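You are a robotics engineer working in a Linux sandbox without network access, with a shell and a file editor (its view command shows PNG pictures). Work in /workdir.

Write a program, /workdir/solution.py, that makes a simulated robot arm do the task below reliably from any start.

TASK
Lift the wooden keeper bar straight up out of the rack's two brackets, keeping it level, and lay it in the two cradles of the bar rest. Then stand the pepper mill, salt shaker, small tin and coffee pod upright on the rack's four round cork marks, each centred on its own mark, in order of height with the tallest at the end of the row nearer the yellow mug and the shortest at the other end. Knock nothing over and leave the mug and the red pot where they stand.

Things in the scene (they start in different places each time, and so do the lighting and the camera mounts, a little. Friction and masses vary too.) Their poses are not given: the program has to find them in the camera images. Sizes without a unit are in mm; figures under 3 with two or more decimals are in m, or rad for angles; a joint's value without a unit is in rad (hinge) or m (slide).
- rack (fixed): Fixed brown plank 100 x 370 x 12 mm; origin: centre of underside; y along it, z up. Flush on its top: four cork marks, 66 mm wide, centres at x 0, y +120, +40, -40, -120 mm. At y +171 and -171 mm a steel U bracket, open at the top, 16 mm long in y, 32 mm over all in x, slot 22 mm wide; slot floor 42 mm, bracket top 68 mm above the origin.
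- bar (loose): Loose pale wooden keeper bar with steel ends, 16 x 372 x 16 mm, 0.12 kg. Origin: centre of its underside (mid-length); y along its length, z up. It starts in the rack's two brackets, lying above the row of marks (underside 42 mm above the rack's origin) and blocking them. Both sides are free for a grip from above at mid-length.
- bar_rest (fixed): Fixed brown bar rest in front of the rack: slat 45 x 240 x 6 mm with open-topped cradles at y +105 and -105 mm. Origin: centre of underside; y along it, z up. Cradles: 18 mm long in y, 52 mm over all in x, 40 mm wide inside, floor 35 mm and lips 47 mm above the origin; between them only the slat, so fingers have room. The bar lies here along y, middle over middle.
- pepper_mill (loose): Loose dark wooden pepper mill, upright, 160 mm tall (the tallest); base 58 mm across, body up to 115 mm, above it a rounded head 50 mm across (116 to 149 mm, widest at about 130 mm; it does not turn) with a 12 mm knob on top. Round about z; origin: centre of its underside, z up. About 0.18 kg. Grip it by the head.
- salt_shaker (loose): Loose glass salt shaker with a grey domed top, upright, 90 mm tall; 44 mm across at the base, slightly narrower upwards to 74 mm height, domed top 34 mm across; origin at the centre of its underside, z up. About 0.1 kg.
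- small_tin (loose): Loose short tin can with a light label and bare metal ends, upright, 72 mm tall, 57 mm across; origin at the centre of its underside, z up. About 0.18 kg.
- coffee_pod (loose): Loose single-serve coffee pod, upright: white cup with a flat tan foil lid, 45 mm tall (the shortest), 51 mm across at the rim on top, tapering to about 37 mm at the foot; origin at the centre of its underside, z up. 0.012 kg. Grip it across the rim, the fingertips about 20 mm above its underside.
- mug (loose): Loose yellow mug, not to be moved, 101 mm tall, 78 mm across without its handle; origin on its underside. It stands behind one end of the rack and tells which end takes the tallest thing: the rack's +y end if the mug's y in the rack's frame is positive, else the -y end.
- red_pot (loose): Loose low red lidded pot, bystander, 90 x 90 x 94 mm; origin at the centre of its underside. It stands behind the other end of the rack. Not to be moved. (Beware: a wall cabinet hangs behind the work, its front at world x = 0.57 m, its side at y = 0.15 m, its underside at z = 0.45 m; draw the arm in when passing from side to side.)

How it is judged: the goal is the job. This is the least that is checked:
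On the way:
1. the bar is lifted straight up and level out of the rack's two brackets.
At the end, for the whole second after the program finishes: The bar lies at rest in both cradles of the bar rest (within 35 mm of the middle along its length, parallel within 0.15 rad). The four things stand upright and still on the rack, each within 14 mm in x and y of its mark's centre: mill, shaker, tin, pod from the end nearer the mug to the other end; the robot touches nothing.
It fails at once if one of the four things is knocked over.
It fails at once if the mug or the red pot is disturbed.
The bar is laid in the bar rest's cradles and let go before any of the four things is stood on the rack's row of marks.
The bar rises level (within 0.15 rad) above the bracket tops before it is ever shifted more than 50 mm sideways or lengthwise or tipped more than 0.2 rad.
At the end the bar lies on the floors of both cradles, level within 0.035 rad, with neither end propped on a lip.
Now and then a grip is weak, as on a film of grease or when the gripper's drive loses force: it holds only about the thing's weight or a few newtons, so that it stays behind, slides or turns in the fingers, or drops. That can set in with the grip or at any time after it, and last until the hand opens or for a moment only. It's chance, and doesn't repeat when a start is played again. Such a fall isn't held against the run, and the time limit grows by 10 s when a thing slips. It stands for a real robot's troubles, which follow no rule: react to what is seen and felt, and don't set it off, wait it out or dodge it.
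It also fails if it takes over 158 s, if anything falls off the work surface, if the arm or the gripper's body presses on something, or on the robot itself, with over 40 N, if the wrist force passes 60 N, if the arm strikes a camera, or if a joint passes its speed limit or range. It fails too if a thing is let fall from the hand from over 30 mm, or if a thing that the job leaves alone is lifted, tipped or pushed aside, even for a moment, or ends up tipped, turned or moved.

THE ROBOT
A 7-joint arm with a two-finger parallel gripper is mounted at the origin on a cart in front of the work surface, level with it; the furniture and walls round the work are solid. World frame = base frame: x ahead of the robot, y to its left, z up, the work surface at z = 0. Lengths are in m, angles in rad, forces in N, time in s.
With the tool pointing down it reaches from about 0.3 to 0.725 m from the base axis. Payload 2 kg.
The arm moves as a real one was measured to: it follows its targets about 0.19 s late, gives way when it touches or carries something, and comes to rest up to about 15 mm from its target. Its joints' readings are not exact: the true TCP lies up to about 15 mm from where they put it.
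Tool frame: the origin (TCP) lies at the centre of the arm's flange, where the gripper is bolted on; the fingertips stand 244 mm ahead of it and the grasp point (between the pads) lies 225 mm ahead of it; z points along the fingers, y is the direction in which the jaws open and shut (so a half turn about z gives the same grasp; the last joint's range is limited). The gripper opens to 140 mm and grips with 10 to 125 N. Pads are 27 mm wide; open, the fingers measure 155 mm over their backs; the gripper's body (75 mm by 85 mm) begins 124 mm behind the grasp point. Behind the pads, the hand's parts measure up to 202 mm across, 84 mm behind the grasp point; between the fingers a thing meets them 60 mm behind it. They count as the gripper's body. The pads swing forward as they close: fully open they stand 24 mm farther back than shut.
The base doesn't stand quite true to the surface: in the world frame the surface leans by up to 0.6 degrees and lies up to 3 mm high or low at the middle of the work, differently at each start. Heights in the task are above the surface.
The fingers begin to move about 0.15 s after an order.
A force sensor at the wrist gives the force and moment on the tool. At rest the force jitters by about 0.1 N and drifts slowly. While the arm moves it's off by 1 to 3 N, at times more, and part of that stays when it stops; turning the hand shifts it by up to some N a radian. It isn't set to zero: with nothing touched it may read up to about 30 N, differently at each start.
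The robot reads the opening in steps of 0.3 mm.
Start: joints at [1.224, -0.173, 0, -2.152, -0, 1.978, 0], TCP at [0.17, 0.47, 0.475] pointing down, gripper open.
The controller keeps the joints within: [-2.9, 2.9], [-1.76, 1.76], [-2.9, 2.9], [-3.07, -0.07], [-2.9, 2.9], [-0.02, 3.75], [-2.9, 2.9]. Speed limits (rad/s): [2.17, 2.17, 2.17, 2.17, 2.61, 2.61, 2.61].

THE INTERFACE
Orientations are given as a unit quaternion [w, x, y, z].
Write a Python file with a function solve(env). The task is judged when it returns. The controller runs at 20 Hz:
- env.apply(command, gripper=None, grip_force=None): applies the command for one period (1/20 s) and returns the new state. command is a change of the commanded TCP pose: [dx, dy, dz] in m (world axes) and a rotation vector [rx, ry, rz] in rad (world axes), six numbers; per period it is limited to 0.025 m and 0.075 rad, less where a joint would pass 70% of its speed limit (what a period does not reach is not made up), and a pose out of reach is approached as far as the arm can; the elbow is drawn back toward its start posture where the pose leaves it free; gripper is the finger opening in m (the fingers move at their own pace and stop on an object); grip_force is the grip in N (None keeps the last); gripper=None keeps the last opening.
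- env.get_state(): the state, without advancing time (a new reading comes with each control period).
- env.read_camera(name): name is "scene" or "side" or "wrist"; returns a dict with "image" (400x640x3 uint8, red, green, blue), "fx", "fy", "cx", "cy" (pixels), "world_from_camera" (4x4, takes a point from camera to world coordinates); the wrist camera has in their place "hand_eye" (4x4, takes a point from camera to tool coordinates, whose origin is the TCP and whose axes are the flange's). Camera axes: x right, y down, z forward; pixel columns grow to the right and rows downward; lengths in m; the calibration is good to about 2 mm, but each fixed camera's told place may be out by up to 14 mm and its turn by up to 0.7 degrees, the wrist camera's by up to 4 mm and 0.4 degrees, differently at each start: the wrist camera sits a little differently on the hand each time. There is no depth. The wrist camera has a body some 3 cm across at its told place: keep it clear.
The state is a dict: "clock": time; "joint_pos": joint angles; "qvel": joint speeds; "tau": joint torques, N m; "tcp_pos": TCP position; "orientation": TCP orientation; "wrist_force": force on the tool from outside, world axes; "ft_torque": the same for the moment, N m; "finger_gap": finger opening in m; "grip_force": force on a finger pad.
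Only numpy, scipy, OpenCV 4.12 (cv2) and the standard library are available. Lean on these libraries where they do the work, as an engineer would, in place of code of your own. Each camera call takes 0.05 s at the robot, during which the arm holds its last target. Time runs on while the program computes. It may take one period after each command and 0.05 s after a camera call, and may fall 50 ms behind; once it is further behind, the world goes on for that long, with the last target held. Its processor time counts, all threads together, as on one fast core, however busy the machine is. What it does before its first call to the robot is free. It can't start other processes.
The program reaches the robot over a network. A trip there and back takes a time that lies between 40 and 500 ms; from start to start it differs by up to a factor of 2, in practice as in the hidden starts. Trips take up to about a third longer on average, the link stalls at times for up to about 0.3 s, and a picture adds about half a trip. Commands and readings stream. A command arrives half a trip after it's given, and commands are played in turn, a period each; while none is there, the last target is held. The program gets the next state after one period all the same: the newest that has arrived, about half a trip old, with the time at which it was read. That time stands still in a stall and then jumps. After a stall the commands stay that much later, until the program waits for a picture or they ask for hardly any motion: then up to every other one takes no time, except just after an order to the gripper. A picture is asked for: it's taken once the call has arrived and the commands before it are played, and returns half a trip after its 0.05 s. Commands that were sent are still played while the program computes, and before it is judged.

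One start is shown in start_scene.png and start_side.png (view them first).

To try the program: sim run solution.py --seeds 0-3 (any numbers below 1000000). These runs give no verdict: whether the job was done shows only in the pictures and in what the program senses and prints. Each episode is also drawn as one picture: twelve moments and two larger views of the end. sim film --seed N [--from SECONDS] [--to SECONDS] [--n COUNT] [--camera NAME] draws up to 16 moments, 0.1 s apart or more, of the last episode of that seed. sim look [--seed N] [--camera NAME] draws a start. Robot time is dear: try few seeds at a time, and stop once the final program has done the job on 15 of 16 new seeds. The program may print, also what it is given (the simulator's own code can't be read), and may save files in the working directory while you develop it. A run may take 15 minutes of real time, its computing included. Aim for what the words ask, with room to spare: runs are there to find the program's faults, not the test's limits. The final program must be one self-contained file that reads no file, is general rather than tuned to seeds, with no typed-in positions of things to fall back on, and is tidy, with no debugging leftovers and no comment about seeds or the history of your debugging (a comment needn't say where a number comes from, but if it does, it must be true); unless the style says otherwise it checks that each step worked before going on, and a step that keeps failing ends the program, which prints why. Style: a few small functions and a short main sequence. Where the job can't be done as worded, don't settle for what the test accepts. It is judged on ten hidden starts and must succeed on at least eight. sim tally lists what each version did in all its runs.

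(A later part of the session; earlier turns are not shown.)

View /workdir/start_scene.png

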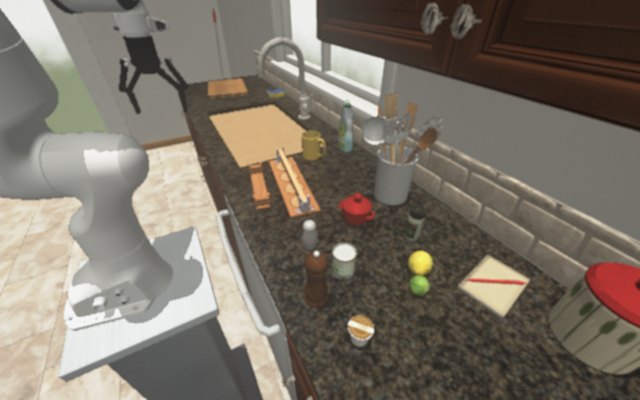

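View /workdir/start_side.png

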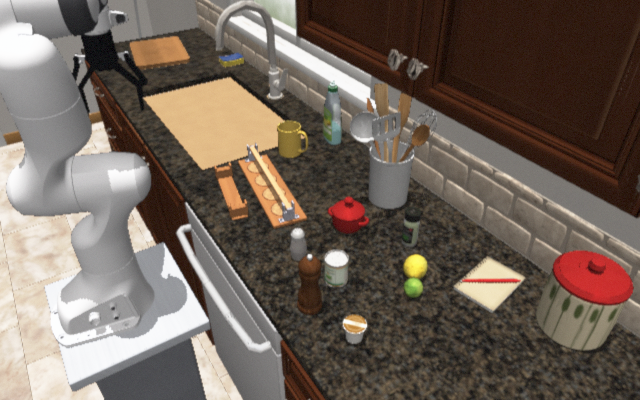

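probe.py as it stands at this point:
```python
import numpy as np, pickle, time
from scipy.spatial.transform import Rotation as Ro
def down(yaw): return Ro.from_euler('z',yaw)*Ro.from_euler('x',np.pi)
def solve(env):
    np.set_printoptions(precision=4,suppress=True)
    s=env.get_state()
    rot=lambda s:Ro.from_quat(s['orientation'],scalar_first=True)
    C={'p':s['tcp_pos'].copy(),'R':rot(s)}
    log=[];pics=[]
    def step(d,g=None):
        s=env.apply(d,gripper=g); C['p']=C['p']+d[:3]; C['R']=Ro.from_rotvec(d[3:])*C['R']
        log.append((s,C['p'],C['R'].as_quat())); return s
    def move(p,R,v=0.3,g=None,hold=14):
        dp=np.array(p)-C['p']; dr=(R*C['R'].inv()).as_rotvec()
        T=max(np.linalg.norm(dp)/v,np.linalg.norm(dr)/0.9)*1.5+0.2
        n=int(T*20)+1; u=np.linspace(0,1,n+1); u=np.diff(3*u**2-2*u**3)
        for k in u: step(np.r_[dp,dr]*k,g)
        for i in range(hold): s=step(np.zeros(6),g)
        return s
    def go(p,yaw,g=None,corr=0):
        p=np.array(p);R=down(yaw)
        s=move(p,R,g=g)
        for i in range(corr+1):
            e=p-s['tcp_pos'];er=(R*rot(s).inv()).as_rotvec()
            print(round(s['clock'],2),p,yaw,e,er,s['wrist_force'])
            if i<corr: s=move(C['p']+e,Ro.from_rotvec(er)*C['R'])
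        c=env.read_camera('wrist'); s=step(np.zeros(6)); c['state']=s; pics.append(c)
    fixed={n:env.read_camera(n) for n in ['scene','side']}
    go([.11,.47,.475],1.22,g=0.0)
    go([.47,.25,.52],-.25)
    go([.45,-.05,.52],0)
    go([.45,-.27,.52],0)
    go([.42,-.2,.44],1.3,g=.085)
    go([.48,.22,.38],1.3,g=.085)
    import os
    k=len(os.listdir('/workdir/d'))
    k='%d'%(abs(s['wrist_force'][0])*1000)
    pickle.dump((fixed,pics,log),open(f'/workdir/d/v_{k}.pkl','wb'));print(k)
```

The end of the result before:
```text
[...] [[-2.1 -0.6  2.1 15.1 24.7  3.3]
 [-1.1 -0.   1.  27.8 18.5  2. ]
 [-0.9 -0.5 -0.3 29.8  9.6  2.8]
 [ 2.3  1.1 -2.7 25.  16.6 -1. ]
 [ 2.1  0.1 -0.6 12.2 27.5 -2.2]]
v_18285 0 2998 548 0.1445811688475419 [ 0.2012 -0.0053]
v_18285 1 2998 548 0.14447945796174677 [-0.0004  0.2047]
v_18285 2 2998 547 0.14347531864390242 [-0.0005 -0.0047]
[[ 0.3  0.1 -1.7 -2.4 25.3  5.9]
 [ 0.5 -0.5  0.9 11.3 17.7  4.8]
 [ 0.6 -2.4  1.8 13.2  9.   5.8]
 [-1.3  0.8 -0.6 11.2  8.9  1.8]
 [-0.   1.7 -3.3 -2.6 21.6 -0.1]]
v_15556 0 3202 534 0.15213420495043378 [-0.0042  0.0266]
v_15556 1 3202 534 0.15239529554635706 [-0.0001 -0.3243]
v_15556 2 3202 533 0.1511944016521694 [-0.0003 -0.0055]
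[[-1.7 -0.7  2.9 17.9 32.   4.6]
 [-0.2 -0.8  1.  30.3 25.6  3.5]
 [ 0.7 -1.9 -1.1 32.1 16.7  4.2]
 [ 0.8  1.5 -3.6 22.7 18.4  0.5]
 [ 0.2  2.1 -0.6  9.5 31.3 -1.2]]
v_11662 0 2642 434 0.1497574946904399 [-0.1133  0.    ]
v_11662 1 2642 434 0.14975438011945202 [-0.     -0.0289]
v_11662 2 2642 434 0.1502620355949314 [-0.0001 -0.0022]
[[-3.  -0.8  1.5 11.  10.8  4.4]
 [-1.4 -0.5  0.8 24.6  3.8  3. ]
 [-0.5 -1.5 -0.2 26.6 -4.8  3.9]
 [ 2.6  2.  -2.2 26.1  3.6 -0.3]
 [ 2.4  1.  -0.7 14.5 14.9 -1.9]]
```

```bash
cd /workdir; cat > solution.py <<'E'
"""Move the keeper bar to its rest, then stand four things on the rack in order of height.

Everything is found by matching known outlines in wrist-camera pictures. The arm's readings are
only locally true, so each grip and each set-down is aimed from a last look just above it.
A pose is [x, y, z, yaw, pitch] of an object's origin; lengths are in m.
"""
from dataclasses import dataclass

import cv2
import numpy as np
from scipy.spatial.transform import Rotation

cv2.setNumThreads(1)

UP = np.array([0.0, 0.0, 1.0])
PERIOD = 0.05
GRASP_AHEAD = 0.225       # flange to grasp point
TIP_AHEAD = 0.019         # grasp point to fingertips
TRAVEL_HEIGHT = 0.21      # grasp point height at which the fingertips clear everything
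SURVEY_HEIGHT = 0.295
MAX_X = 0.52              # keeps the wrist in front of the wall cabinet
RACK_TOP, SLOT_FLOOR, BRACKET_TOP, CRADLE_FLOOR = 0.012, 0.042, 0.068, 0.035
MARK_Y = (0.12, 0.04, -0.04, -0.12)
TRIES = 4
SEEN = 0.15               # least outline match that counts as found


class Failure(Exception):
    """A step that cannot be completed."""


# ---------------------------------------------------------------- models

# Colours: log(R/G) and log(G/B) less the counter's own, their spread, the least brightness.
WOOD = (0.22, 0.23, 0.11, 40)
CORK = (0.13, 0.17, 0.10, 60)
PALE = (0.06, 0.13, 0.10, 85)
DARK_WOOD = (0.32, 0.18, 0.12, 15)
FOIL = (0.15, 0.33, 0.17, 60)
METAL = (-0.08, -0.14, 0.08, 70)
YELLOW = (0.05, 0.62, 0.18, 40)


def ring(radius, z, colour, y=0.0, count=32):
    """Outline of a level circle, as rows of (point, outward normal, colour inside)."""
    angle = np.linspace(0, 2 * np.pi, count, endpoint=False)
    normal = np.c_[np.cos(angle), np.sin(angle), 0 * angle]
    return np.c_[radius * normal + [0, y, z], normal, np.tile(colour, (count, 1))]


def edges(start, end, normal, colour, count):
    """Outline of a straight edge together with its mirror images in x and y."""
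    rows = np.c_[np.linspace(start, end, count), np.tile([*normal, 0, *colour], (count, 1))]
    return np.vstack([rows * [x, y, 1, x, y, 1, 1, 1, 1, 1] for x in (1, -1) for y in (1, -1)])


PLANK = np.vstack([edges((0.05, 0.01, RACK_TOP), (0.05, 0.18, RACK_TOP), (1, 0), WOOD, 10),
                   edges((0.035, 0.185, RACK_TOP), (0.046, 0.185, RACK_TOP), (0, 1), WOOD, 4)])
RACK = np.vstack([PLANK] + [ring(0.033, RACK_TOP, CORK, y, 20) for y in MARK_Y])
REST = np.vstack([edges((0.0225, 0.005, 0.006), (0.0225, 0.085, 0.006), (1, 0), WOOD, 8),
                  edges((0.01, 0.114, CRADLE_FLOOR), (0.019, 0.114, CRADLE_FLOOR), (0, 1), WOOD, 4)])


@dataclass
class Item:
    name: str
    height: float
    width: float          # between the pads
    grip_height: float    # of the grasp point above the underside
    force: float
    outline: np.ndarray
    pose: np.ndarray = None


def make_items():
    """The bar, and the four things from tallest to shortest."""
    bar = np.vstack([edges((0.008, 0.004, 0.016), (0.008, 0.165, 0.016), (1, 0), PALE, 16),
                     edges((0.001, 0.186, 0.016), (0.005, 0.186, 0.016), (0, 1), METAL, 2)])
    mill = np.vstack([ring(0.025, 0.130, DARK_WOOD), ring(0.006, 0.154, METAL, count=12)])
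    return Item("bar", 0.016, 0.016, 0.007, 60, bar), [
        Item("pepper mill", 0.160, 0.050, 0.133, 50, mill),
        Item("salt shaker", 0.090, 0.041, 0.060, 40, ring(0.017, 0.077, METAL)),
        Item("small tin", 0.072, 0.057, 0.041, 40, ring(0.0285, 0.072, METAL)),
        Item("coffee pod", 0.045, 0.051, 0.037, 15, ring(0.0255, 0.045, FOIL))]


def shifted(pose, offset):
    """The pose moved by an offset given in its own (level) axes."""
    return np.r_[pose[:3] + Rotation.from_euler("z", pose[3]).apply(offset), pose[3:]]


def offset_in(frame, pose):
    return Rotation.from_euler("z", -frame[3]).apply(pose[:3] - frame[:3])


# ---------------------------------------------------------------- vision

class View:
    """A picture as two colour ratios, which shadows leave alone, and log brightness."""

    def __init__(self, picture, world_from_camera, tint):
        smooth = cv2.GaussianBlur(picture["image"].astype("f4"), (0, 0), 0.7)
        red, green, blue = cv2.split(np.log(smooth + 6))
        self.maps = cv2.merge([red - green - tint[0], green - blue - tint[1], (red + green + blue) / 3])
        self.matrix = (intrinsics(picture) @ np.linalg.inv(world_from_camera)[:3]).astype("f4")

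    def sample(self, points):
        uvw = points.astype("f4", copy=False) @ self.matrix[:, :3].T + self.matrix[:, 3]
        return cv2.remap(self.maps, uvw[..., :2] / uvw[..., 2:], None, cv2.INTER_LINEAR)


def intrinsics(picture):
    return np.array([[picture["fx"], 0, picture["cx"]], [0, picture["fy"], picture["cy"]], [0, 0, 1]])


def likeness(samples, colour):
    """How well samples agree with a colour, from 0 to 1."""
    a, b, spread, darkest = np.transpose(colour).astype("f4")
    miss = ((samples[..., 0] - a) ** 2 + (samples[..., 1] - b) ** 2 / 2) / spread ** 2
    return np.exp(-miss) * np.clip(3 * (samples[..., 2] - np.log(darkest)), 0, 1)


def placed(poses, points):
    """The points (n, 3) at each of m poses, as (m, n, 3)."""
    turns = Rotation.from_euler("ZX", poses[:, 3:]).as_matrix().astype("f4")
    return points.astype("f4") @ turns.transpose(0, 2, 1) + poses[:, None, :3].astype("f4")


def match(outline, poses, views, reach):
    """For each pose, the share of the outline that lies on an edge with the right colour inside."""
    point, normal, colour = np.hsplit(outline, [3, 6])
    probes = np.vstack([point + normal * d for d in (reach, -reach, -max(reach, 0.004))])
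    probes = placed(poses, probes)
    total = 0
    for view in views:
        outer, inner, deep = np.split(view.sample(probes), 3, axis=1)
        contrast = (inner - outer) ** 2 @ np.float32([16, 6, 1]) * (outer[..., 2] > 0)
        total += (contrast / (contrast + 0.3) * likeness(deep, colour)).mean(axis=1)
    return total / len(views)


def search(outline, views, guess, span, step=0.002, avoid=()):
    """Coarse-to-fine grid search within +-span of the guess. Returns the best pose and its match."""
    lever = max(np.abs(outline[:, 1]).max(), 0.05)
    scale = np.array([1, 1, 2.5, 1 / lever, 2.5 / lever])
    pose, span = np.array(guess, float), np.array(span, float)
    while step > 0.0003:
        axes = [np.arange(-n, n + 1) for n in np.ceil(span / (step * scale) - 1e-6)]
        grid = np.stack(np.meshgrid(*axes), -1).reshape(-1, 5) * step * scale
        grid[:, :3] = Rotation.from_euler("z", pose[3]).apply(grid[:, :3])
        grid += pose
        score = np.concatenate([match(outline, part, views, max(0.7 * step, 0.001))
                                for part in np.array_split(grid, len(grid) // 500 + 1)])
        for other in avoid:
            score[np.linalg.norm(grid[:, :2] - other[:2], axis=1) < 0.04] = 0
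        pose, span, step = grid[score.argmax()], np.minimum(span, step * scale), step / 2
    return pose, float(score.max())


def locate(name, *args, least=SEEN, **options):
    """Like search, for something that has to be there."""
    pose, score = search(*args, **options)
    if score < least:
        raise Failure(f"cannot see the {name} (match {score:.2f})")
    return pose


# ---------------------------------------------------------------- robot

def pointing_down(yaw):
    return Rotation.from_euler("xz", [np.pi, yaw])


def across(vector, direction):
    """The part of a vector that is square to a direction."""
    size = direction @ direction
    return vector - direction * (vector @ direction) / size if size > 1e-6 else vector


class Robot:
    """Steers the grasp point, feeding back the readings to remove the arm's sag and friction."""

    def __init__(self, env):
        self.env = env
        self.read(env.get_state())
        self.goal, self.goal_turn = self.point, self.turn
        self.mount_error, self.tint = np.zeros(3), (0.0, 0.0)

    def read(self, state):
        self.state, self.gap = state, state["finger_gap"]
        self.turn = Rotation.from_quat(state["orientation"], scalar_first=True)
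        self.point = state["tcp_pos"] + self.turn.apply(GRASP_AHEAD * UP)

    def step(self, shift=np.zeros(3), spin=np.zeros(3), **grip):
        """Run one period. Returns whether a new reading came."""
        clock = self.state["clock"]
        swing = np.cross(spin, self.goal_turn.apply(GRASP_AHEAD * UP))
        self.read(self.env.apply(np.r_[shift - swing, spin], **grip))
        self.fresh = self.state["clock"] > clock
        return self.fresh

    def wait(self, readings):
        while readings:
            readings -= self.step()

    def errors(self):
        return self.goal - self.point, (self.goal_turn * self.turn.inv()).as_rotvec()

    def correct(self, shift, spin, way=np.zeros(3), axis=np.zeros(3)):
        """Step, and trim the errors that lie across the way and the axis of the present move."""
        miss, twist = self.errors()
        gain = 0.08 * self.fresh
        return self.step(shift + gain * np.clip(across(miss, way), -0.006, 0.006),
                         spin + gain * np.clip(across(twist, axis), -0.02, 0.02))

    def move(self, goal, yaw=None, speed=0.35, stop=None):
        """Move along a straight line. Returns False if stop() cut it short."""
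        turn = self.goal_turn if yaw is None else pointing_down(yaw)
        start, start_turn = self.goal, self.goal_turn
        way, axis = goal - start, (turn * start_turn.inv()).as_rotvec()
        seconds = 0.25 + 1.5 * max(np.linalg.norm(way) / speed, np.linalg.norm(axis) / 1.2)
        time = np.linspace(0, 1, int(seconds / PERIOD) + 2)
        progress = time * time * (3 - 2 * time)
        for done, part in zip(progress[1:], np.diff(progress)):
            self.goal, self.goal_turn = start + done * way, Rotation.from_rotvec(done * axis) * start_turn
            self.correct(part * way, part * axis, way, axis)
            if stop and stop():
                return False
        return True

    def rise_to(self, z, **options):
        return self.move(np.r_[self.goal[:2], z], **options)

    def settle(self, tolerance=0.0015):
        """Let the arm catch up, then trim until it stands still within the tolerance."""
        self.wait(6)
        calm = 0
        for _ in range(50):
            before = self.point
            if self.correct(np.zeros(3), np.zeros(3)):
                miss, twist = map(np.linalg.norm, self.errors())
                still = np.linalg.norm(self.point - before) < 0.0005
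                calm = calm + 1 if still and miss < tolerance and twist < 8 * tolerance else 0
            if calm == 2:
                return
        if np.linalg.norm(self.errors()[0]) > 0.01:
            raise Failure("the arm does not reach its target")

    def lift_force(self):
        """The upward force on the hand, averaged over a few readings."""
        return np.mean([(self.step(), self.state["wrist_force"][2])[1] for _ in range(3)])

    def lower_to_touch(self, z):
        """Go down until the load rests on something, at about height z. Returns whether it did."""
        zero = self.lift_force()
        pressed = lambda limit: self.state["wrist_force"][2] - zero > limit
        touched = not self.rise_to(min(z + 0.012, self.goal[2]), speed=0.12, stop=lambda: pressed(7))
        while not touched and self.goal[2] > z - 0.025:
            creep = -0.0012 * UP * self.fresh
            self.goal = self.goal + creep
            self.correct(creep, np.zeros(3), UP)
            touched = pressed(4)
        if touched:
            self.rise_to(max(self.point[2] - 0.003, self.goal[2]))
        return touched

    def set_jaws(self, gap, force=None):
        """Order an opening and wait until the fingers stand still."""
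        self.step(gripper=gap, grip_force=force)
        self.wait(6)
        for _ in range(20):
            before = self.gap
            self.wait(2)
            if abs(self.gap - before) < 0.0005:
                return

    def calibrate_camera(self):
        """Correct the camera's place on the hand from the shut fingertips, seen against the floor."""
        self.step(gripper=0.0)
        self.move(self.goal - [0.07, 0, 0])
        self.set_jaws(0.0)
        picture = self.env.read_camera("wrist")
        mount, lens = picture["hand_eye"], intrinsics(picture)
        tip = np.array([-0.0135, 0, GRASP_AHEAD + TIP_AHEAD]) - mount[:3, 3]
        told = lens @ mount[:3, :3].T @ tip
        u, v = (told[:2] / told[2]).astype(int)
        pattern = np.ones((24, 44), "f4")
        pattern[12:, 10:34] = 0
        patch = picture["image"][v - 32:v + 32, u - 42:u + 42, 1].astype("f4")
        _, score, _, (du, dv) = cv2.minMaxLoc(cv2.matchTemplate(patch, pattern, cv2.TM_CCOEFF_NORMED))
        if score < 0.5:
            raise Failure("cannot see the fingertips")
        ray = mount[:3, :3] @ np.linalg.solve(lens, [u + du - 20.5, v + dv - 20.5, 1])
        self.mount_error = tip - ray * tip[2] / ray[2]

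    def look(self, set_tint=False):
        picture = self.env.read_camera("wrist")
        self.wait(1)
        hand, mount = np.eye(4), picture["hand_eye"].copy()
        hand[:3, :3], hand[:3, 3] = self.turn.as_matrix(), self.state["tcp_pos"]
        mount[:3, 3] += self.mount_error
        if set_tint:
            self.tint = np.median(View(picture, hand, (0, 0)).maps[20:200:2, ::4, :2], axis=(0, 1))
        return View(picture, hand @ mount, self.tint)

    def look_from(self, point, yaw, **options):
        self.move(np.array(point), yaw)
        self.settle(0.01)
        return self.look(**options)


# ---------------------------------------------------------------- the job

@dataclass
class Scene:
    rack: np.ndarray
    rest: np.ndarray
    bar: Item
    things: list
    marks: dict       # each thing's y on the rack


def mug_side(views, rack):
    """+1 or -1: the end of the rack behind which the yellow mug stands."""
    zone = np.mgrid[0.10:0.25:0.01, 0.06:0.30:0.01, 0.04:0.05:1].reshape(3, -1).T
    plus, minus = (sum(likeness(view.sample(placed(rack[None], zone * [1, side, 1])), YELLOW).sum()
                       for view in views) for side in (1, -1))
    if max(plus, minus) < 3 * min(plus, minus) + 5:
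        raise Failure("cannot tell which end the mug is at")
    return 1 if plus > minus else -1


def survey(robot):
    """Scan the reachable strip of the counter and find everything on it."""
    left = robot.look_from([0.47, 0.25, SURVEY_HEIGHT], -0.1)
    ...
E
```

```bash
cd /workdir; python3 - <<'E'
s=open('solution.py').read()
s=s[:s.index("def survey(robot):")]
s=s.replace("def look(self, set_tint=False):","def look(self):").replace('''        if set_tint:
            self.tint = np.median(View(picture, hand, (0, 0)).maps[20:200:2, ::4, :2], axis=(0, 1))
''','').replace("def look_from(self, point, yaw, **options):","def look_from(self, point, yaw=None):").replace("self.look(**options)","self.look()")
s+='''def survey(robot):
    """Scan the reachable strip of the counter from left to right and find everything on it."""
    views = [robot.look_from([x, y, SURVEY_HEIGHT], yaw)
             for x, y, yaw in ((0.47, 0.25, -0.2), (0.45, -0.12, 0.1), (0.45, -0.28, 0.1))]
    robot.tint = np.median(views[-1].maps[20:200:2, ::4, :2], axis=(0, 1))
    for view in views:
        view.maps[..., :2] -= robot.tint
    rack = locate("rack", PLANK, views[:1], [0.49, 0.23, 0, 0, 0], [0.1, 0.15, 0, 0.7, 0], 0.012)
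    rack = locate("rack", RACK, views[:1], rack, [0.004, 0.004, 0.02, 0.02, 0], 0.004)
    rest = locate("bar rest", REST, views[:1], shifted(rack, [-0.13, 0, 0]), [0.06, 0.07, 0, 0.35, 0], 0.008)
    bar, things = make_items()
    bar.pose = locate("bar", bar.outline, views[:1], shifted(rack, SLOT_FLOOR * UP), [0.004, 0.012, 0, 0.02, 0])
    taken = [shifted(rack, [0, -0.171, 0])]
    for thing in sorted(things, key=lambda thing: -thing.width):
        thing.pose = locate(thing.name, thing.outline, views[1:], [0.43, -0.2, rack[2], 0, 0],
                            [0.14, 0.25, 0, 0, 0], 0.005, avoid=taken, least=0.1)
        taken.append(thing.pose)
    side = mug_side(views, rack)
    return Scene(rack, rest, bar, things, {thing.name: side * y for thing, y in zip(things, MARK_Y)})


def hand_clearance(points, yaws, reach, other):
    """The room between another thing and a hand whose fingers reach that far along the jaw axis."""
    towards = other.pose[:2] - points
    along = np.abs(towards[..., 1] * np.cos(yaws) - towards[..., 0] * np.sin(yaws))
    beside = towards[..., 0] * np.cos(yaws) + towards[..., 1] * np.sin(yaws)
    return np.hypot(np.maximum(along - reach, 0), beside) - other.width / 2


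def grip_yaw(scene, item):
    """The hand's yaw for a grip: clear of the neighbours, and else as near as may be to the rack's."""
    if item is scene.bar:
        return item.pose[3] + np.pi / 2
    square = scene.rack[3] + np.pi / 2
    if abs(offset_in(scene.rack, item.pose)[1]) < 0.2:
        return square
    yaws = np.arange(0.2, 2.0, 0.05)
    room = np.min([hand_clearance(item.pose[:2], yaws, 0.075, other)
                   for other in scene.things if other is not item], axis=0)
    return yaws[np.argmax(np.minimum(room, 0.055) - 0.002 * np.abs(yaws - square))]


def carry_height(robot, scene, item, target):
    """The lowest height of the item's underside that clears everything on the way to the target."""
    points = np.linspace(item.pose[:2], target[:2], 40)
    yaws = np.linspace(robot.yaw, target[3] + np.pi / 2, 40)
    tops = [other.pose[2] + other.height for other in scene.things if other is not item
            and hand_clearance(points, yaws, 0.03, other).min() < item.width / 2 + 0.015]
    return max(tops + [scene.rack[2] + BRACKET_TOP]) + 0.022


def target_of(scene, item):
    if item is scene.bar:
        return shifted(scene.rest, CRADLE_FLOOR * UP)
    return shifted(scene.rack, [0, scene.marks[item.name], RACK_TOP])


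def refresh_target(scene, item, view):
    """Measure the item's target again in a close view."""
    if item is scene.bar:
        scene.rest = locate("bar rest", REST, [view], scene.rest, [0.012, 0.012, 0, 0.03, 0], 0.003, least=0.08)
    else:
        scene.rack = locate("rack", RACK, [view], scene.rack, [0.012, 0.012, 0, 0.015, 0], 0.003, least=0.04)
    return target_of(scene, item)


def close_span(scene, item):
    return [0.014, 0, 0, 0.04, 0] if item is scene.bar else [0.02, 0.02, 0, 0, 0]


def hover_height(item):
    return item.pose[2] + max(item.height + TIP_AHEAD + 0.025, 0.09)


def grip(robot, scene, item):
    """Come down over the item, aim from close by and shut the jaws. Returns whether it is held."""
    yaw = grip_yaw(scene, item)
    robot.step(gripper=item.width + 0.034)
    if np.linalg.norm(item.pose[:2] - robot.goal[:2]) > 0.03:
        robot.rise_to(max(TRAVEL_HEIGHT, robot.goal[2]))
        robot.move(np.r_[item.pose[:2], TRAVEL_HEIGHT], yaw)
    view = robot.look_from(np.r_[item.pose[:2], hover_height(item)], yaw)
    item.pose = locate(item.name, item.outline, [view], item.pose, close_span(scene, item))
    robot.move(np.r_[item.pose[:2], hover_height(item)], grip_yaw(scene, item))
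    robot.settle(0.003)
    zero = robot.lift_force()
    if not robot.rise_to(item.pose[2] + item.grip_height, speed=0.1,
                         stop=lambda: robot.state["wrist_force"][2] - zero > 8):
        return False
    robot.settle()
    robot.set_jaws(0.0, item.force)
    return abs(robot.gap - item.width) < 0.007


def seen_in_hand(robot, scene, item, view):
    """The held item's pose, taken to hang at the height at which it was gripped."""
    guess = np.r_[robot.point - item.grip_height * UP, robot.yaw - np.pi / 2, 0]
    return search(item.outline, [view], guess, close_span(scene, item))


def carry(robot, scene, item):
    """Lift the item, take it to its target and set it down."""
    gap, target = robot.gap, target_of(scene, item)
    lost = lambda: robot.gap < gap - 0.008
    height = carry_height(robot, scene, item, target) + item.grip_height
    pose, score = seen_in_hand(robot, scene, item, robot.look())
    print(item.name, 'gripped', gap, offset_in(pose, np.r_[robot.point, 0, 0]), score)
    if not robot.rise_to(robot.goal[2] + 0.015, speed=0.06, stop=lost):
        return
    robot.wait(7)
    pose, score = seen_in_hand(robot, scene, item, robot.look())
    print(item.name, 'lifted', robot.gap, offset_in(pose, np.r_[robot.point, 0, 0]), score)
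    if not (robot.rise_to(height, speed=0.15, stop=lost)
            and robot.move(np.r_[target[:2], height], target[3] + np.pi / 2, speed=0.28, stop=lost)):
        return
    low = scene.rack[2] + BRACKET_TOP + 0.022 + item.grip_height
    view = robot.look_from(np.r_[target[:2], low])
    if lost():
        return
    target = refresh_target(scene, item, view)
    pose, score = seen_in_hand(robot, scene, item, view)
    print(item.name, 'over', robot.gap, offset_in(pose, np.r_[robot.point, 0, 0]), score, target)
    robot.move(np.r_[robot.point[:2] + target[:2] - pose[:2], low], robot.yaw + target[3] - pose[3])
    robot.settle(0.002)
    touched = robot.lower_to_touch(target[2] + item.grip_height)
    print('touched', touched, robot.point[2] - item.grip_height - target[2], robot.errors())
    item.pose = np.r_[target[:2], robot.point[2] - item.grip_height, target[3:]]


def let_go(robot, item):
    robot.set_jaws(item.width + 0.03)
    robot.rise_to(max(hover_height(item), robot.goal[2]), speed=0.2)


def in_place(robot, scene, item):
    """Look where the item has come to be. Returns whether that is its target."""
    view = robot.look_from(robot.goal)
    target = refresh_target(scene, item, view)
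    item.pose = locate(item.name, item.outline, [view], item.pose, close_span(scene, item))
    miss = offset_in(target, item.pose)
    print(item.name, 'placed', miss, item.pose[3] - target[3], robot.state['clock'])
    return np.abs(miss[:2]).max() < 0.007


def put_in_place(robot, scene, item):
    for _ in range(TRIES):
        if grip(robot, scene, item):
            carry(robot, scene, item)
        let_go(robot, item)
        if in_place(robot, scene, item):
            return
    raise Failure(f"the {item.name} is not in place after {TRIES} tries")


def solve(env):
    np.set_printoptions(precision=4, suppress=True)
    robot = Robot(env)
    try:
        robot.calibrate_camera()
        scene = survey(robot)
        put_in_place(robot, scene, scene.bar)
        for thing in sorted(scene.things, key=lambda thing: -scene.marks[thing.name]):
            put_in_place(robot, scene, thing)
        robot.look_from(np.r_[robot.goal[:2], TRAVEL_HEIGHT])
        print("done")
    except Failure as why:
        print("stopped:", why)
'''
s=s.replace('''        self.point = state["tcp_pos"] + self.turn.apply(GRASP_AHEAD * UP)
''','''        self.point = state["tcp_pos"] + self.turn.apply(GRASP_AHEAD * UP)
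        self.yaw = np.arctan2(*self.turn.as_matrix()[1::-1, 0])
''')
open('solution.py','w').write(s)
E
cat > mkdev.py <<'E'
import sys
s=open('solution.py').read().replace("def solve(env):","def real_solve(env):")
s+='''

import pickle, os
class Spy:
    def __init__(s,env): s.env=env; s.log=[]; s.pics=[]; s.fits=[]
    def get_state(s): return s.env.get_state()
    def apply(s,c,**k):
        st=s.env.apply(c,**k); s.log.append((st,np.array(c),k)); return st
    def read_camera(s,n):
        p=s.env.read_camera(n); s.pics.append((len(s.log),p)); return p
def solve(env):
    global search
    spy=Spy(env); k='%05d'%(abs(env.get_state()['wrist_force'][0])*1000); print('key',k)
    old=search; init=View.__init__
    def vinit(self,picture,T,tint):
        init(self,picture,T,tint); self.idx=len(spy.pics)-1; spy.fits.append(('view',self.idx,T,tint))
    View.__init__=vinit
    def logged(o,views,*a,**kw):
        r=old(o,views,*a,**kw); spy.fits.append(('fit',[v.idx for v in views],o,r,a,kw)); return r
    search=logged
    try: real_solve(spy)
    finally: pickle.dump((spy.log,spy.pics,spy.fits),open(f'/workdir/d/r_{k}.pkl','wb'))
'''
if len(sys.argv)>1: s+=open(sys.argv[1]).read()
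open('dev.py','w').write(s)
E
cat > show.py <<'E'
import pickle,sys,cv2,numpy as np
from solution import *
log,pics,fits=pickle.load(open(f'd/r_{sys.argv[1]}.pkl','rb'))
V={f[1]:View(pics[f[1]][1],f[2],f[3]) for f in fits if f[0]=='view'}
I=[p['image'][...,::-1].copy() for _,p in pics];n=[0]*len(I)
for i,im in enumerate(I): cv2.putText(im,'%d t=%.1f'%(i,log[min(pics[i][0],len(log)-1)][0]['clock']),(5,20),0,.7,(0,255,255),2)
for f in fits:
    if f[0]=='fit':
        for i in f[1]:
            P=placed(f[3][0][None],f[2][:,:3])[0]@V[i].matrix[:,:3].T+V[i].matrix[:,3]
            for u in P[:,:2]/P[:,2:]: cv2.circle(I[i],tuple((u*16).astype(int)),20,(0,255,0),-1,shift=4)
            n[i]+=1;cv2.putText(I[i],'%.2f'%f[3][1],(5,20+22*n[i]),0,.7,(0,255,0),2)
a,b=(int(sys.argv[2]),int(sys.argv[3])) if len(sys.argv)>2 else (1,len(I))
I=[cv2.resize(i,(480,300),interpolation=cv2.INTER_AREA) for i in I[a:b]]
I+=[I[0]*0]*(-len(I)%4)
cv2.imwrite('m.png',np.vstack([np.hstack(I[i:i+4]) for i in range(0,len(I),4)]))
E
python3 mkdev.py; sim run dev.py --seeds 0
```

```text
seed 0: ran (115.67 s, 0.34 s of it while the program computed)
  peaks (forces smoothed over 0.04 s; joint_speed as a share of its limit): {'wrist_N': 16.39, 'joint_speed': 0.3}
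  printed:
    key 07281
    bar gripped 0.013271999999999999 [0.    0.    0.007] 0.11834873259067535
    bar lifted 0.013271999999999999 [ 0.0005 -0.      0.007 ] 0.12591451406478882
    bar over 0.013271999999999999 [ 0.0005 -0.      0.007 ] 0.29139286279678345 [ 0.4063  0.2647  0.045  -0.4725  0.    ]
    touched True 0.00018747751902199739 (array([ 0.0002, -0.0006, -0.003 ]), array([-0.0063,  0.0025,  0.0024]))
    bar placed [0.0019 0.     0.0002] -0.0026881720430107503 29.2917
    coffee pod gripped 0.048979999999999996 [0.0005 0.0015 0.037 ] 0.3734348714351654
    coffee pod lifted 0.048979999999999996 [0.0005 0.0015 0.037 ] 0.42008155584335327
    coffee pod over 0.048979999999999996 [0.0005 0.001  0.037 ] 0.43925637006759644 [ 0.5613  0.3129  0.022  -0.3993  0.    ]
    touched True 0.0024842391565854938 (array([ 0.0001, -0.0002, -0.0029]), array([-0.0023,  0.003 ,  0.    ]))
    coffee pod placed [0.0047 0.0032 0.0025] -0.002027027027027062 54.025
    small tin gripped 0.055931999999999996 [ 0.001 -0.001  0.041] 0.41099828481674194
    small tin lifted 0.055931999999999996 [ 0.001 -0.001  0.041] 0.39649051427841187
    small tin over 0.055931999999999996 [ 0.0005 -0.001   0.041 ] 0.44387590885162354 [ 0.5289  0.2382  0.022  -0.3973  0.    ]
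    touched True 0.0035478112310128873 (array([ 0.0006, -0.0001, -0.0029]), array([-0.0025,  0.0041, -0.0011]))
    small tin placed [0.0044 0.003  0.0035] 0.0 80.8083
    salt shaker placed [ 0.0715 -0.2675 -0.012 ] 0.3972972972972973 91.7667
    salt shaker placed [ 0.0747 -0.2537 -0.012 ] 0.4054054054054054 99.5167
    salt shaker placed [ 0.0763 -0.2544 -0.012 ] 0.4074324324324324 106.9083
    salt shaker placed [ 0.0783 -0.2537 -0.012 ] 0.4074324324324324 114.3167
    stopped: the salt shaker is not in place after 4 tries
seed 0 drawn, picture: /workdir/pics/film_9_0.png
1 run
```

```bash
cd /workdir; python3 show.py 07281; python3 -c "
import pickle,numpy as np
np.set_printoptions(precision=4,suppress=True)
l,p,f=pickle.load(open('d/r_07281.pkl','rb'))
for s,c,k in l:
  if 84<s['clock']<91.5: print(round(s['clock'],2),s['tcp_pos'],round(s['finger_gap'],4),round(s['grip_force'],1),s['wrist_force'].round(1),c[:3]*1e3,k)
" | awk 'NR%3==0'
```

View /workdir/m.png

View /workdir/pics/film_9_0.png

```text
84.1 [ 0.4452 -0.118   0.3745] 0.0749 0.0 [  6.7  14.8 -26.1] [0. 0. 0.] {}
84.27 [ 0.4464 -0.1181  0.3679] 0.0749 0.0 [  7.6  14.4 -23.7] [ 0.5411 -0.2001  0.0267] {}
84.64 [ 0.4463 -0.1189  0.3684] 0.0749 0.0 [  7.2  14.2 -23.3] [0. 0. 0.] {}
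84.78 [ 0.4462 -0.1191  0.3685] 0.0749 0.0 [  7.1  13.9 -23.3] [1.2893 1.772  0.0413] {}
84.94 [ 0.4465 -0.1183  0.3687] 0.0749 0.0 [  7.3  13.7 -23.5] [0.7005 0.2553 0.0315] {}
85.08 [ 0.4481 -0.1149  0.3696] 0.0749 0.0 [  7.6  14.  -23.1] [0. 0. 0.] {}
85.24 [ 0.4501 -0.1121  0.37  ] 0.0749 0.0 [  7.3  14.7 -23.9] [0. 0. 0.] {}
85.39 [ 0.4505 -0.1121  0.3698] 0.0749 0.0 [  7.2  14.5 -23.4] [ 0.4903  0.0249 -0.0735] {}
85.54 [ 0.4509 -0.1126  0.3696] 0.0749 0.0 [  7.5  13.7 -23.8] [ 0.4734  0.0669 -0.0523] {}
85.69 [ 0.452  -0.1125  0.3695] 0.0749 0.0 [  7.3  13.9 -23.3] [ 0.4147  0.0772 -0.0471] {}
85.84 [ 0.4535 -0.1123  0.3693] 0.0749 0.0 [  7.5  14.  -24. ] [ 0.2978  0.0589 -0.0336] {}
85.99 [ 0.4549 -0.112   0.369 ] 0.0749 0.0 [  7.6  14.3 -23.4] [ 0.1746  0.0369 -0.0072] {}
86.14 [ 0.456  -0.1119  0.3687] 0.0749 0.0 [  7.5  14.3 -24. ] [0. 0. 0.] {}
86.14 [ 0.456  -0.1119  0.3687] 0.0749 0.0 [  7.5  14.3 -24. ] [ 0.      0.     -0.8023] {}
86.44 [ 0.4569 -0.1119  0.3683] 0.0749 0.0 [  7.5  14.  -23.3] [ 0.      0.     -2.1372] {}
86.59 [ 0.457  -0.112   0.3683] 0.0749 0.0 [  7.7  14.1 -23.6] [-0.0267  0.0269 -3.1081] {}
86.74 [ 0.457  -0.1119  0.3679] 0.0749 0.0 [  7.6  14.1 -23.5] [-0.0275  0.0249 -3.7148] {}
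86.89 [ 0.4572 -0.1119  0.3651] 0.0749 0.0 [  6.5  14.5 -23.1] [-0.0394  0.0204 -3.9575] {}
87.03 [ 0.4586 -0.112   0.3597] 0.0749 0.0 [  6.9  13.5 -22.9] [-0.1113  0.0272 -3.8362] {}
87.17 [ 0.4603 -0.1122  0.351 ] 0.0749 0.0 [  7.5  14.7 -23.3] [-0.2662  0.0462 -3.3508] {}
87.34 [ 0.4609 -0.1122  0.3375] 0.0749 0.0 [  6.7  14.5 -23.5] [-0.3369  0.0459 -2.5013] {}
87.48 [ 0.4609 -0.1121  0.3258] 0.0749 0.0 [  6.6  13.9 -22.9] [-0.3478  0.0409 -1.2877] {}
87.64 [ 0.4605 -0.1121  0.3139] 0.0749 0.0 [  7.2  13.5 -23.3] [0. 0. 0.] {}
87.79 [ 0.4599 -0.112   0.3048] 0.0749 0.0 [  7.5  14.2 -24.2] [0. 0. 0.] {}
87.94 [ 0.4592 -0.112   0.2987] 0.0749 0.0 [  7.   14.2 -23.4] [-0.2229  0.0274 -0.4275] {}
88.09 [ 0.4587 -0.112   0.2965] 0.0749 0.0 [  7.5  14.  -24. ] [-0.1742  0.0266 -0.1511] {}
88.24 [ 0.4587 -0.112   0.2965] 0.0749 0.0 [  7.6  14.1 -23.5] [-0.1633  0.0308 -0.1173] {}
88.39 [ 0.4587 -0.112   0.2965] 0.0749 0.0 [  7.3  14.  -23.4] [-0.1684  0.0315 -0.1214] {}
88.53 [ 0.4585 -0.112   0.2961] 0.0749 0.0 [  7.1  14.4 -23.5] [-0.1606  0.0315 -0.105 ] {}
88.69 [ 0.4581 -0.1119  0.2955] 0.0749 0.0 [  7.5  14.4 -23.5] [0. 0. 0.] {}
88.83 [ 0.4577 -0.1119  0.295 ] 0.0749 0.0 [  7.4  13.9 -23.5] [0. 0. 0.] {}
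88.98 [ 0.4573 -0.1118  0.2944] 0.0749 0.0 [  7.2  14.2 -23.6] [0. 0. 0.] {}
89.12 [ 0.4571 -0.1118  0.2941] 0.0547 0.0 [  7.1  14.1 -23.8] [0. 0. 0.] {}
89.28 [ 0.4573 -0.1119  0.2947] 0.0332 38.8 [  7.5  13.9 -24.2] [0. 0. 0.] {}
89.44 [ 0.457  -0.1119  0.2944] 0.0332 39.2 [  7.1  14.1 -21.7] [0. 0. 0.] {'gripper': 0.07100000000000001, 'grip_force': None}
89.59 [ 0.457  -0.1119  0.2944] 0.0332 39.2 [  7.3  14.3 -21.8] [0. 0. 0.] {}
89.72 [ 0.457  -0.1119  0.2944] 0.0332 39.2 [  7.2  14.3 -22. ] [0. 0. 0.] {}
89.88 [ 0.457  -0.1118  0.2943] 0.0433 0.0 [  7.6  13.9 -23.3] [-0.0332  0.0178  0.738 ] {}
90.04 [ 0.4569 -0.1117  0.2942] 0.0711 0.0 [  7.5  14.2 -23.6] [-0.0194  0.0107  4.2626] {}
90.19 [ 0.4569 -0.1117  0.2942] 0.0711 0.0 [  7.6  14.2 -23.5] [-0.0199  0.008   6.1604] {}
90.34 [ 0.4569 -0.1117  0.2942] 0.0711 0.0 [  7.5  14.2 -23.5] [-0.02    0.0082  6.4315] {}
90.48 [ 0.457  -0.1118  0.2958] 0.0711 0.0 [  6.1  14.2 -24.4] [-0.0236  0.0093  5.0759] {}
90.64 [ 0.4579 -0.112   0.3068] 0.0711 0.0 [  6.5  13.6 -24.5] [-0.0756  0.0228  2.0936] {}
90.79 [ 0.4587 -0.1123  0.326 ] 0.0711 0.0 [  7.1  13.5 -23. ] [-0.1425  0.0432  0.48  ] {}
90.94 [ 0.4585 -0.1123  0.3463] 0.0711 0.0 [  7.1  14.  -23.6] [-0.1298  0.055   0.48  ] {}
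91.04 [ 0.4578 -0.1121  0.3564] 0.0711 0.0 [  8.6  13.5 -24. ] [0. 0. 0.] {}
91.22 [ 0.4561 -0.1117  0.3635] 0.0711 0.0 [  6.9  13.8 -23.1] [0. 0. 0.] {}
91.38 [ 0.4555 -0.1114  0.3634] 0.0711 0.0 [  7.8  14.3 -23.3] [0. 0. 0.] {}
```

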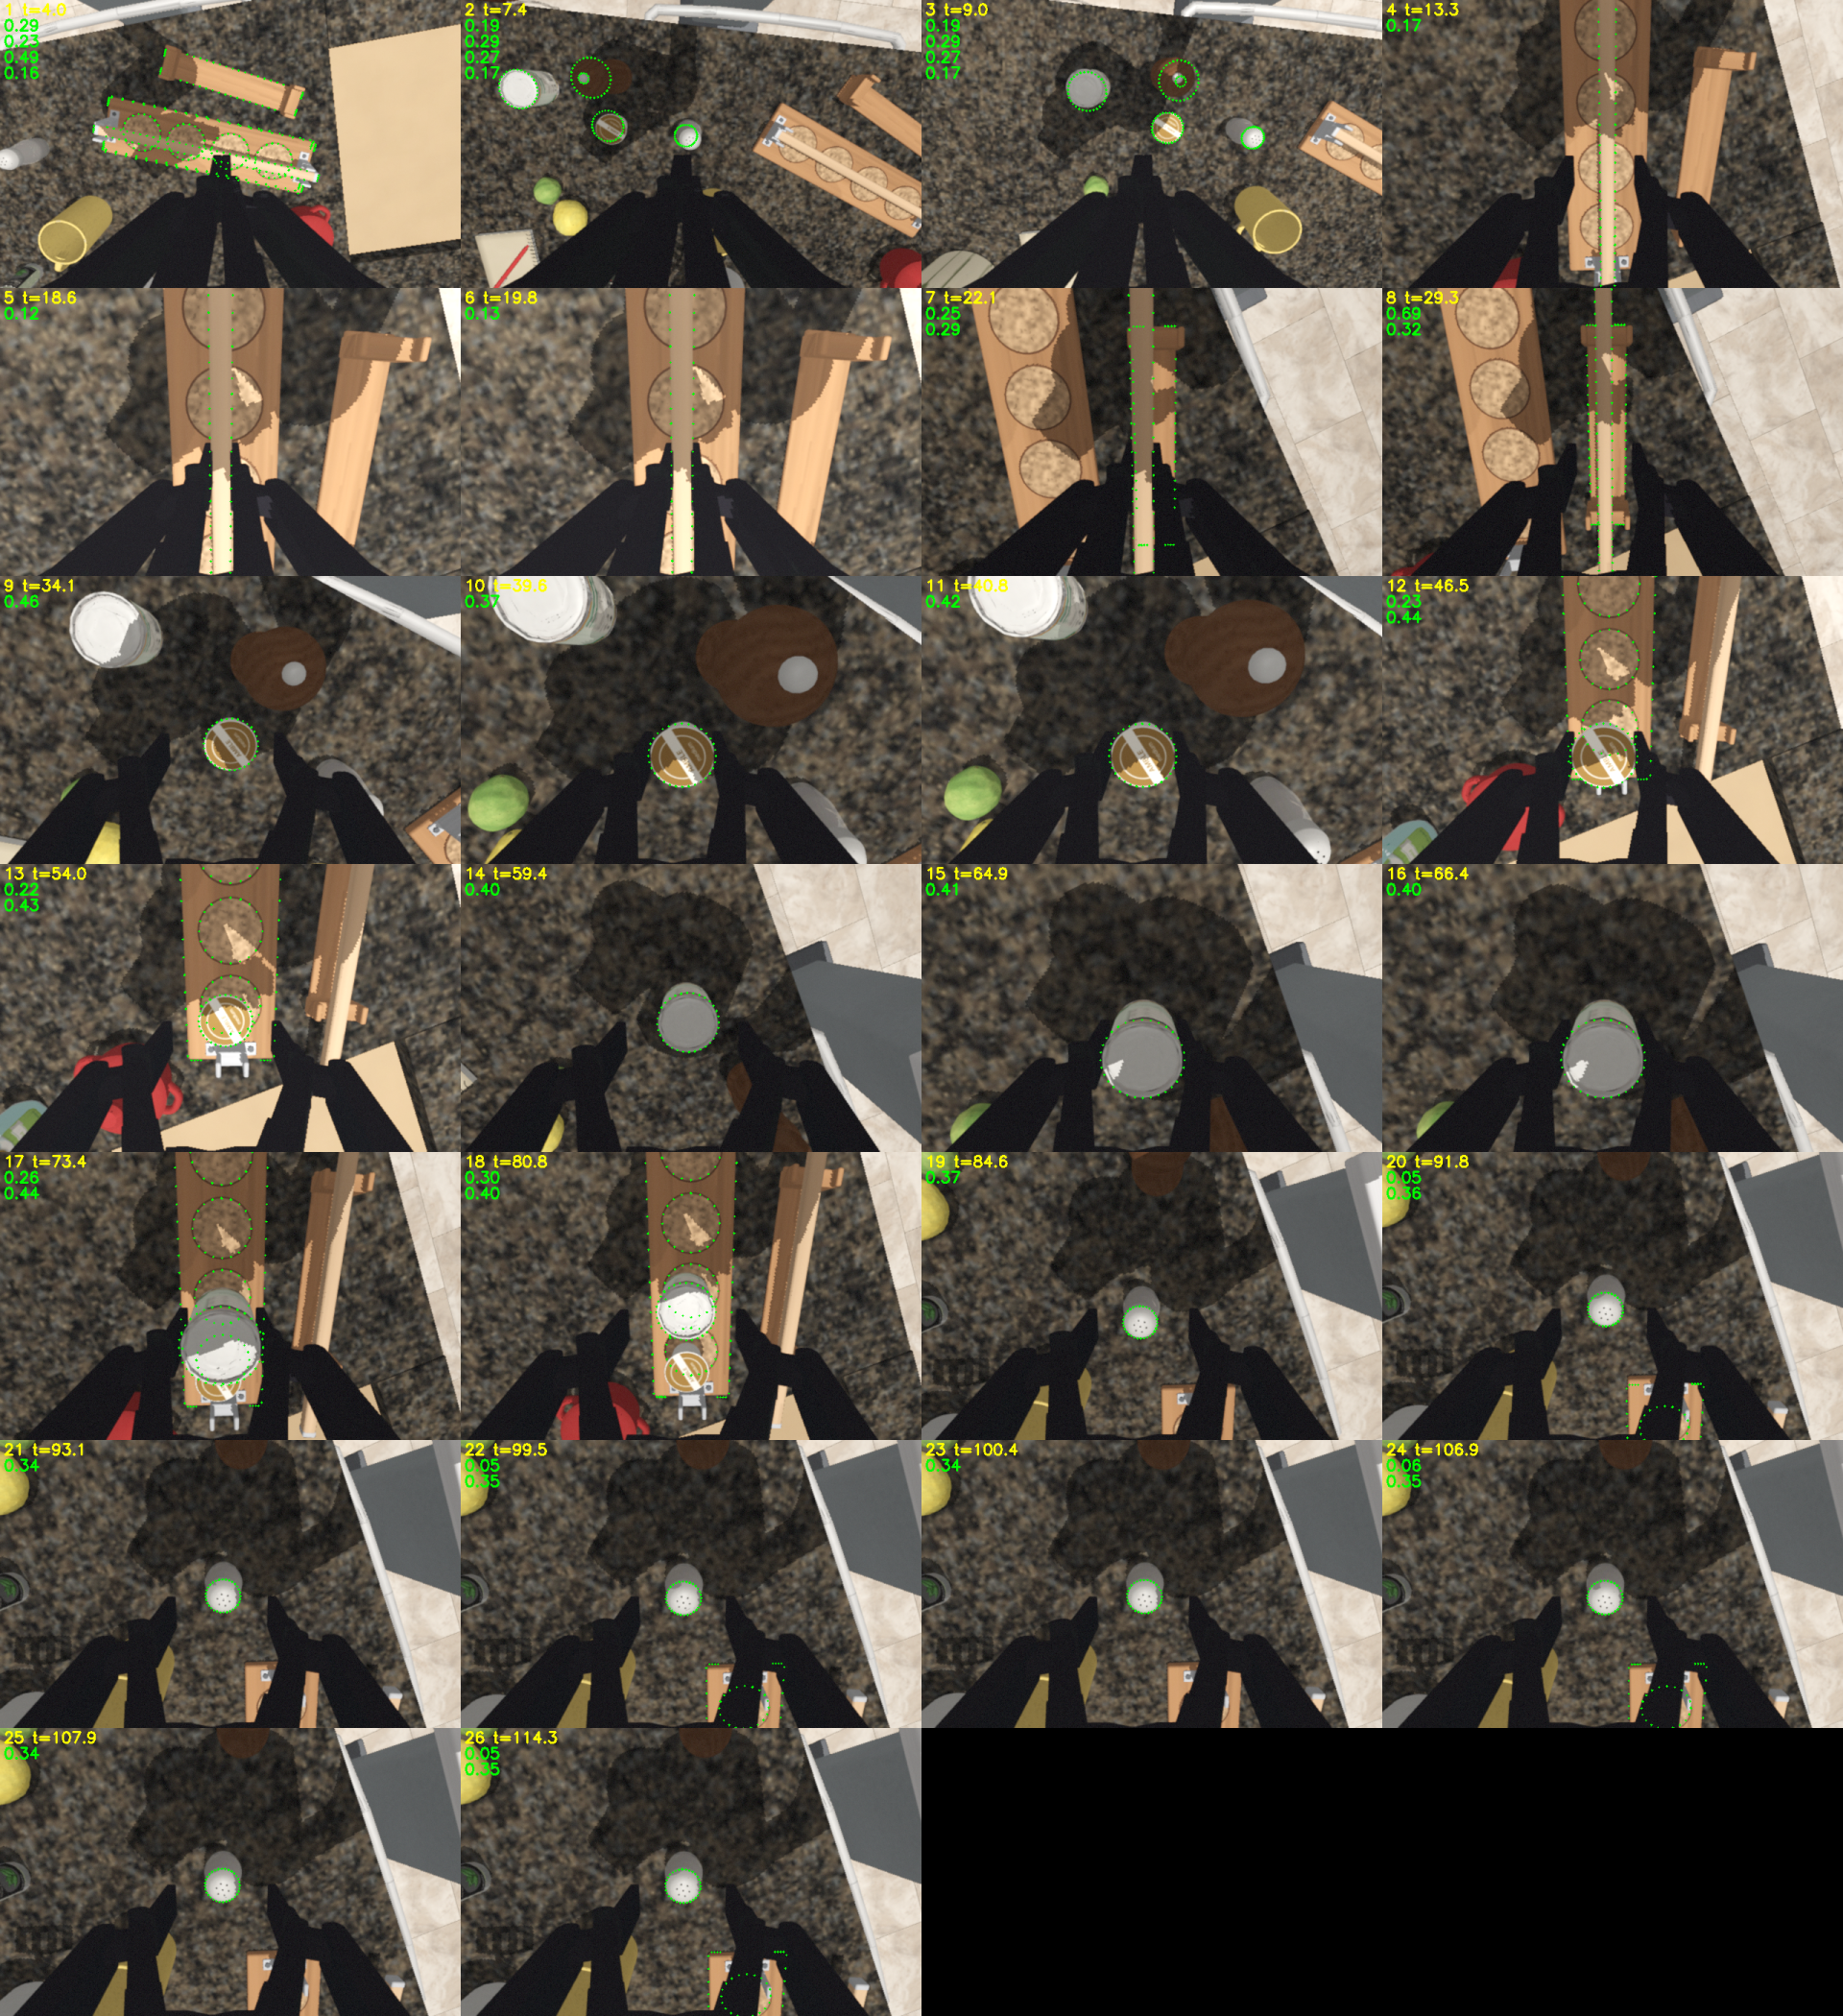

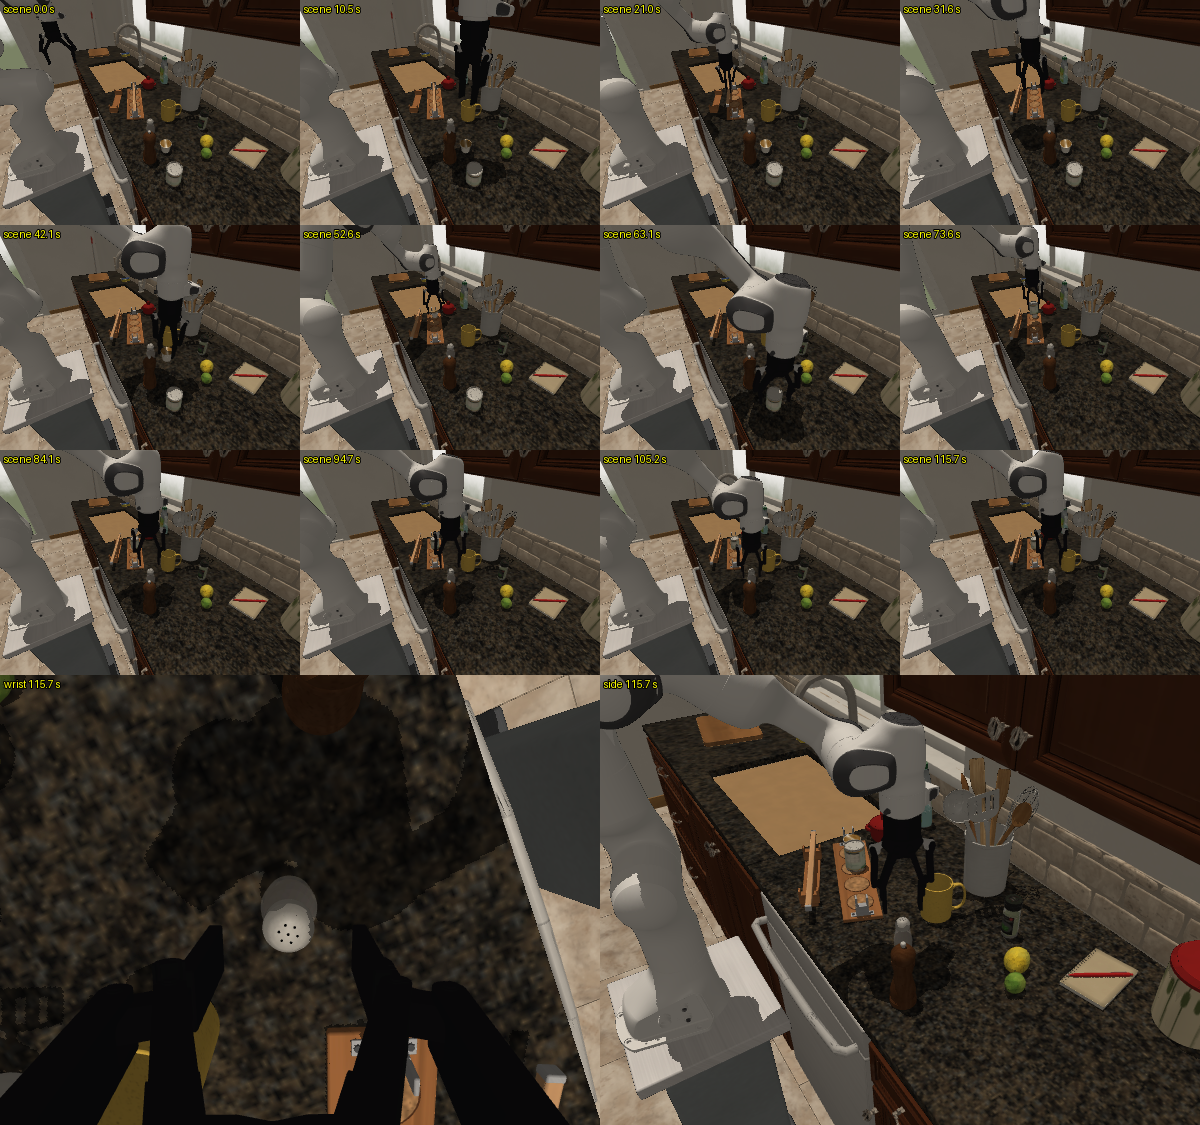

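```bash
cd /workdir; cat > t.py <<'E'
import pickle,time
from solution import *
np.set_printoptions(precision=1,suppress=True,linewidth=200)
def lean(pa,pb,Ra,det):
    (ka,da),(kb,db)=(det.detectAndCompute(cv2.cvtColor(p['image'][:260],cv2.COLOR_RGB2GRAY),None) for p in (pa,pb))
    m=[a for a,b in cv2.BFMatcher().knnMatch(da,db,k=2) if a.distance<.75*b.distance]
    H,inl=cv2.findHomography(np.float32([ka[a.queryIdx].pt for a in m]),np.float32([kb[a.trainIdx].pt for a in m]),cv2.RANSAC,0.8)
    N=np.array(cv2.decomposeHomographyMat(H,intrinsics(pa))[3])[...,0]@(Ra@pa['hand_eye'][:3,:3]).T
    n=N[N[:,2].argmin()]
    return np.cross(n,-UP)[:2]*1e3,int(inl.sum())
D=[]
for k in (9024,18285,15556,11662):
    f,p,l=pickle.load(open(f'd/v_{k}.pkl','rb'));D.append([(c,c['state']) for c in p[1:4]])
l,p,f=pickle.load(open('d/r_07281.pkl','rb'));D.append([(c,l[i][0]) for i,c in p[1:4]])
for d in D:
    t=time.process_time()
    det=cv2.SIFT_create(contrastThreshold=0.015)
    print([lean(d[a][0],d[b][0],Rotation.from_quat(d[a][1]['orientation'],scalar_first=True).as_matrix(),det) for a,b in((0,1),(1,0),(1,2),(2,1))],time.process_time()-t)
E
python3 t.py
```

```text
[(array([14.8, 24.5]), 366), (array([27.7, 19.7]), 374), (array([28.6, 17.4]), 685), (array([29.9, 12.3]), 683)] 2.8162581489999994
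[(array([-2.9, 25.5]), 448), (array([11.4, 18.2]), 457), (array([11.7, 19.3]), 884), (array([12.9,  8.3]), 891)] 3.1547575319999996
[(array([17.8, 32.7]), 560), (array([29.6, 26.2]), 577), (array([30.6, 25.4]), 1012), (array([31.8, 16.3]), 1027)] 3.409915099
[(array([11.5, 10.8]), 364), (array([24.8,  2.1]), 386), (array([24.5,  4.6]), 853), (array([26.3, -5. ]), 845)] 3.6170288369999994
[(array([ 7.3, 23.4]), 484), (array([17.2, 16.6]), 494), (array([17.1, 15.5]), 939), (array([24.2,  7.3]), 939)] 3.506693953000001
```

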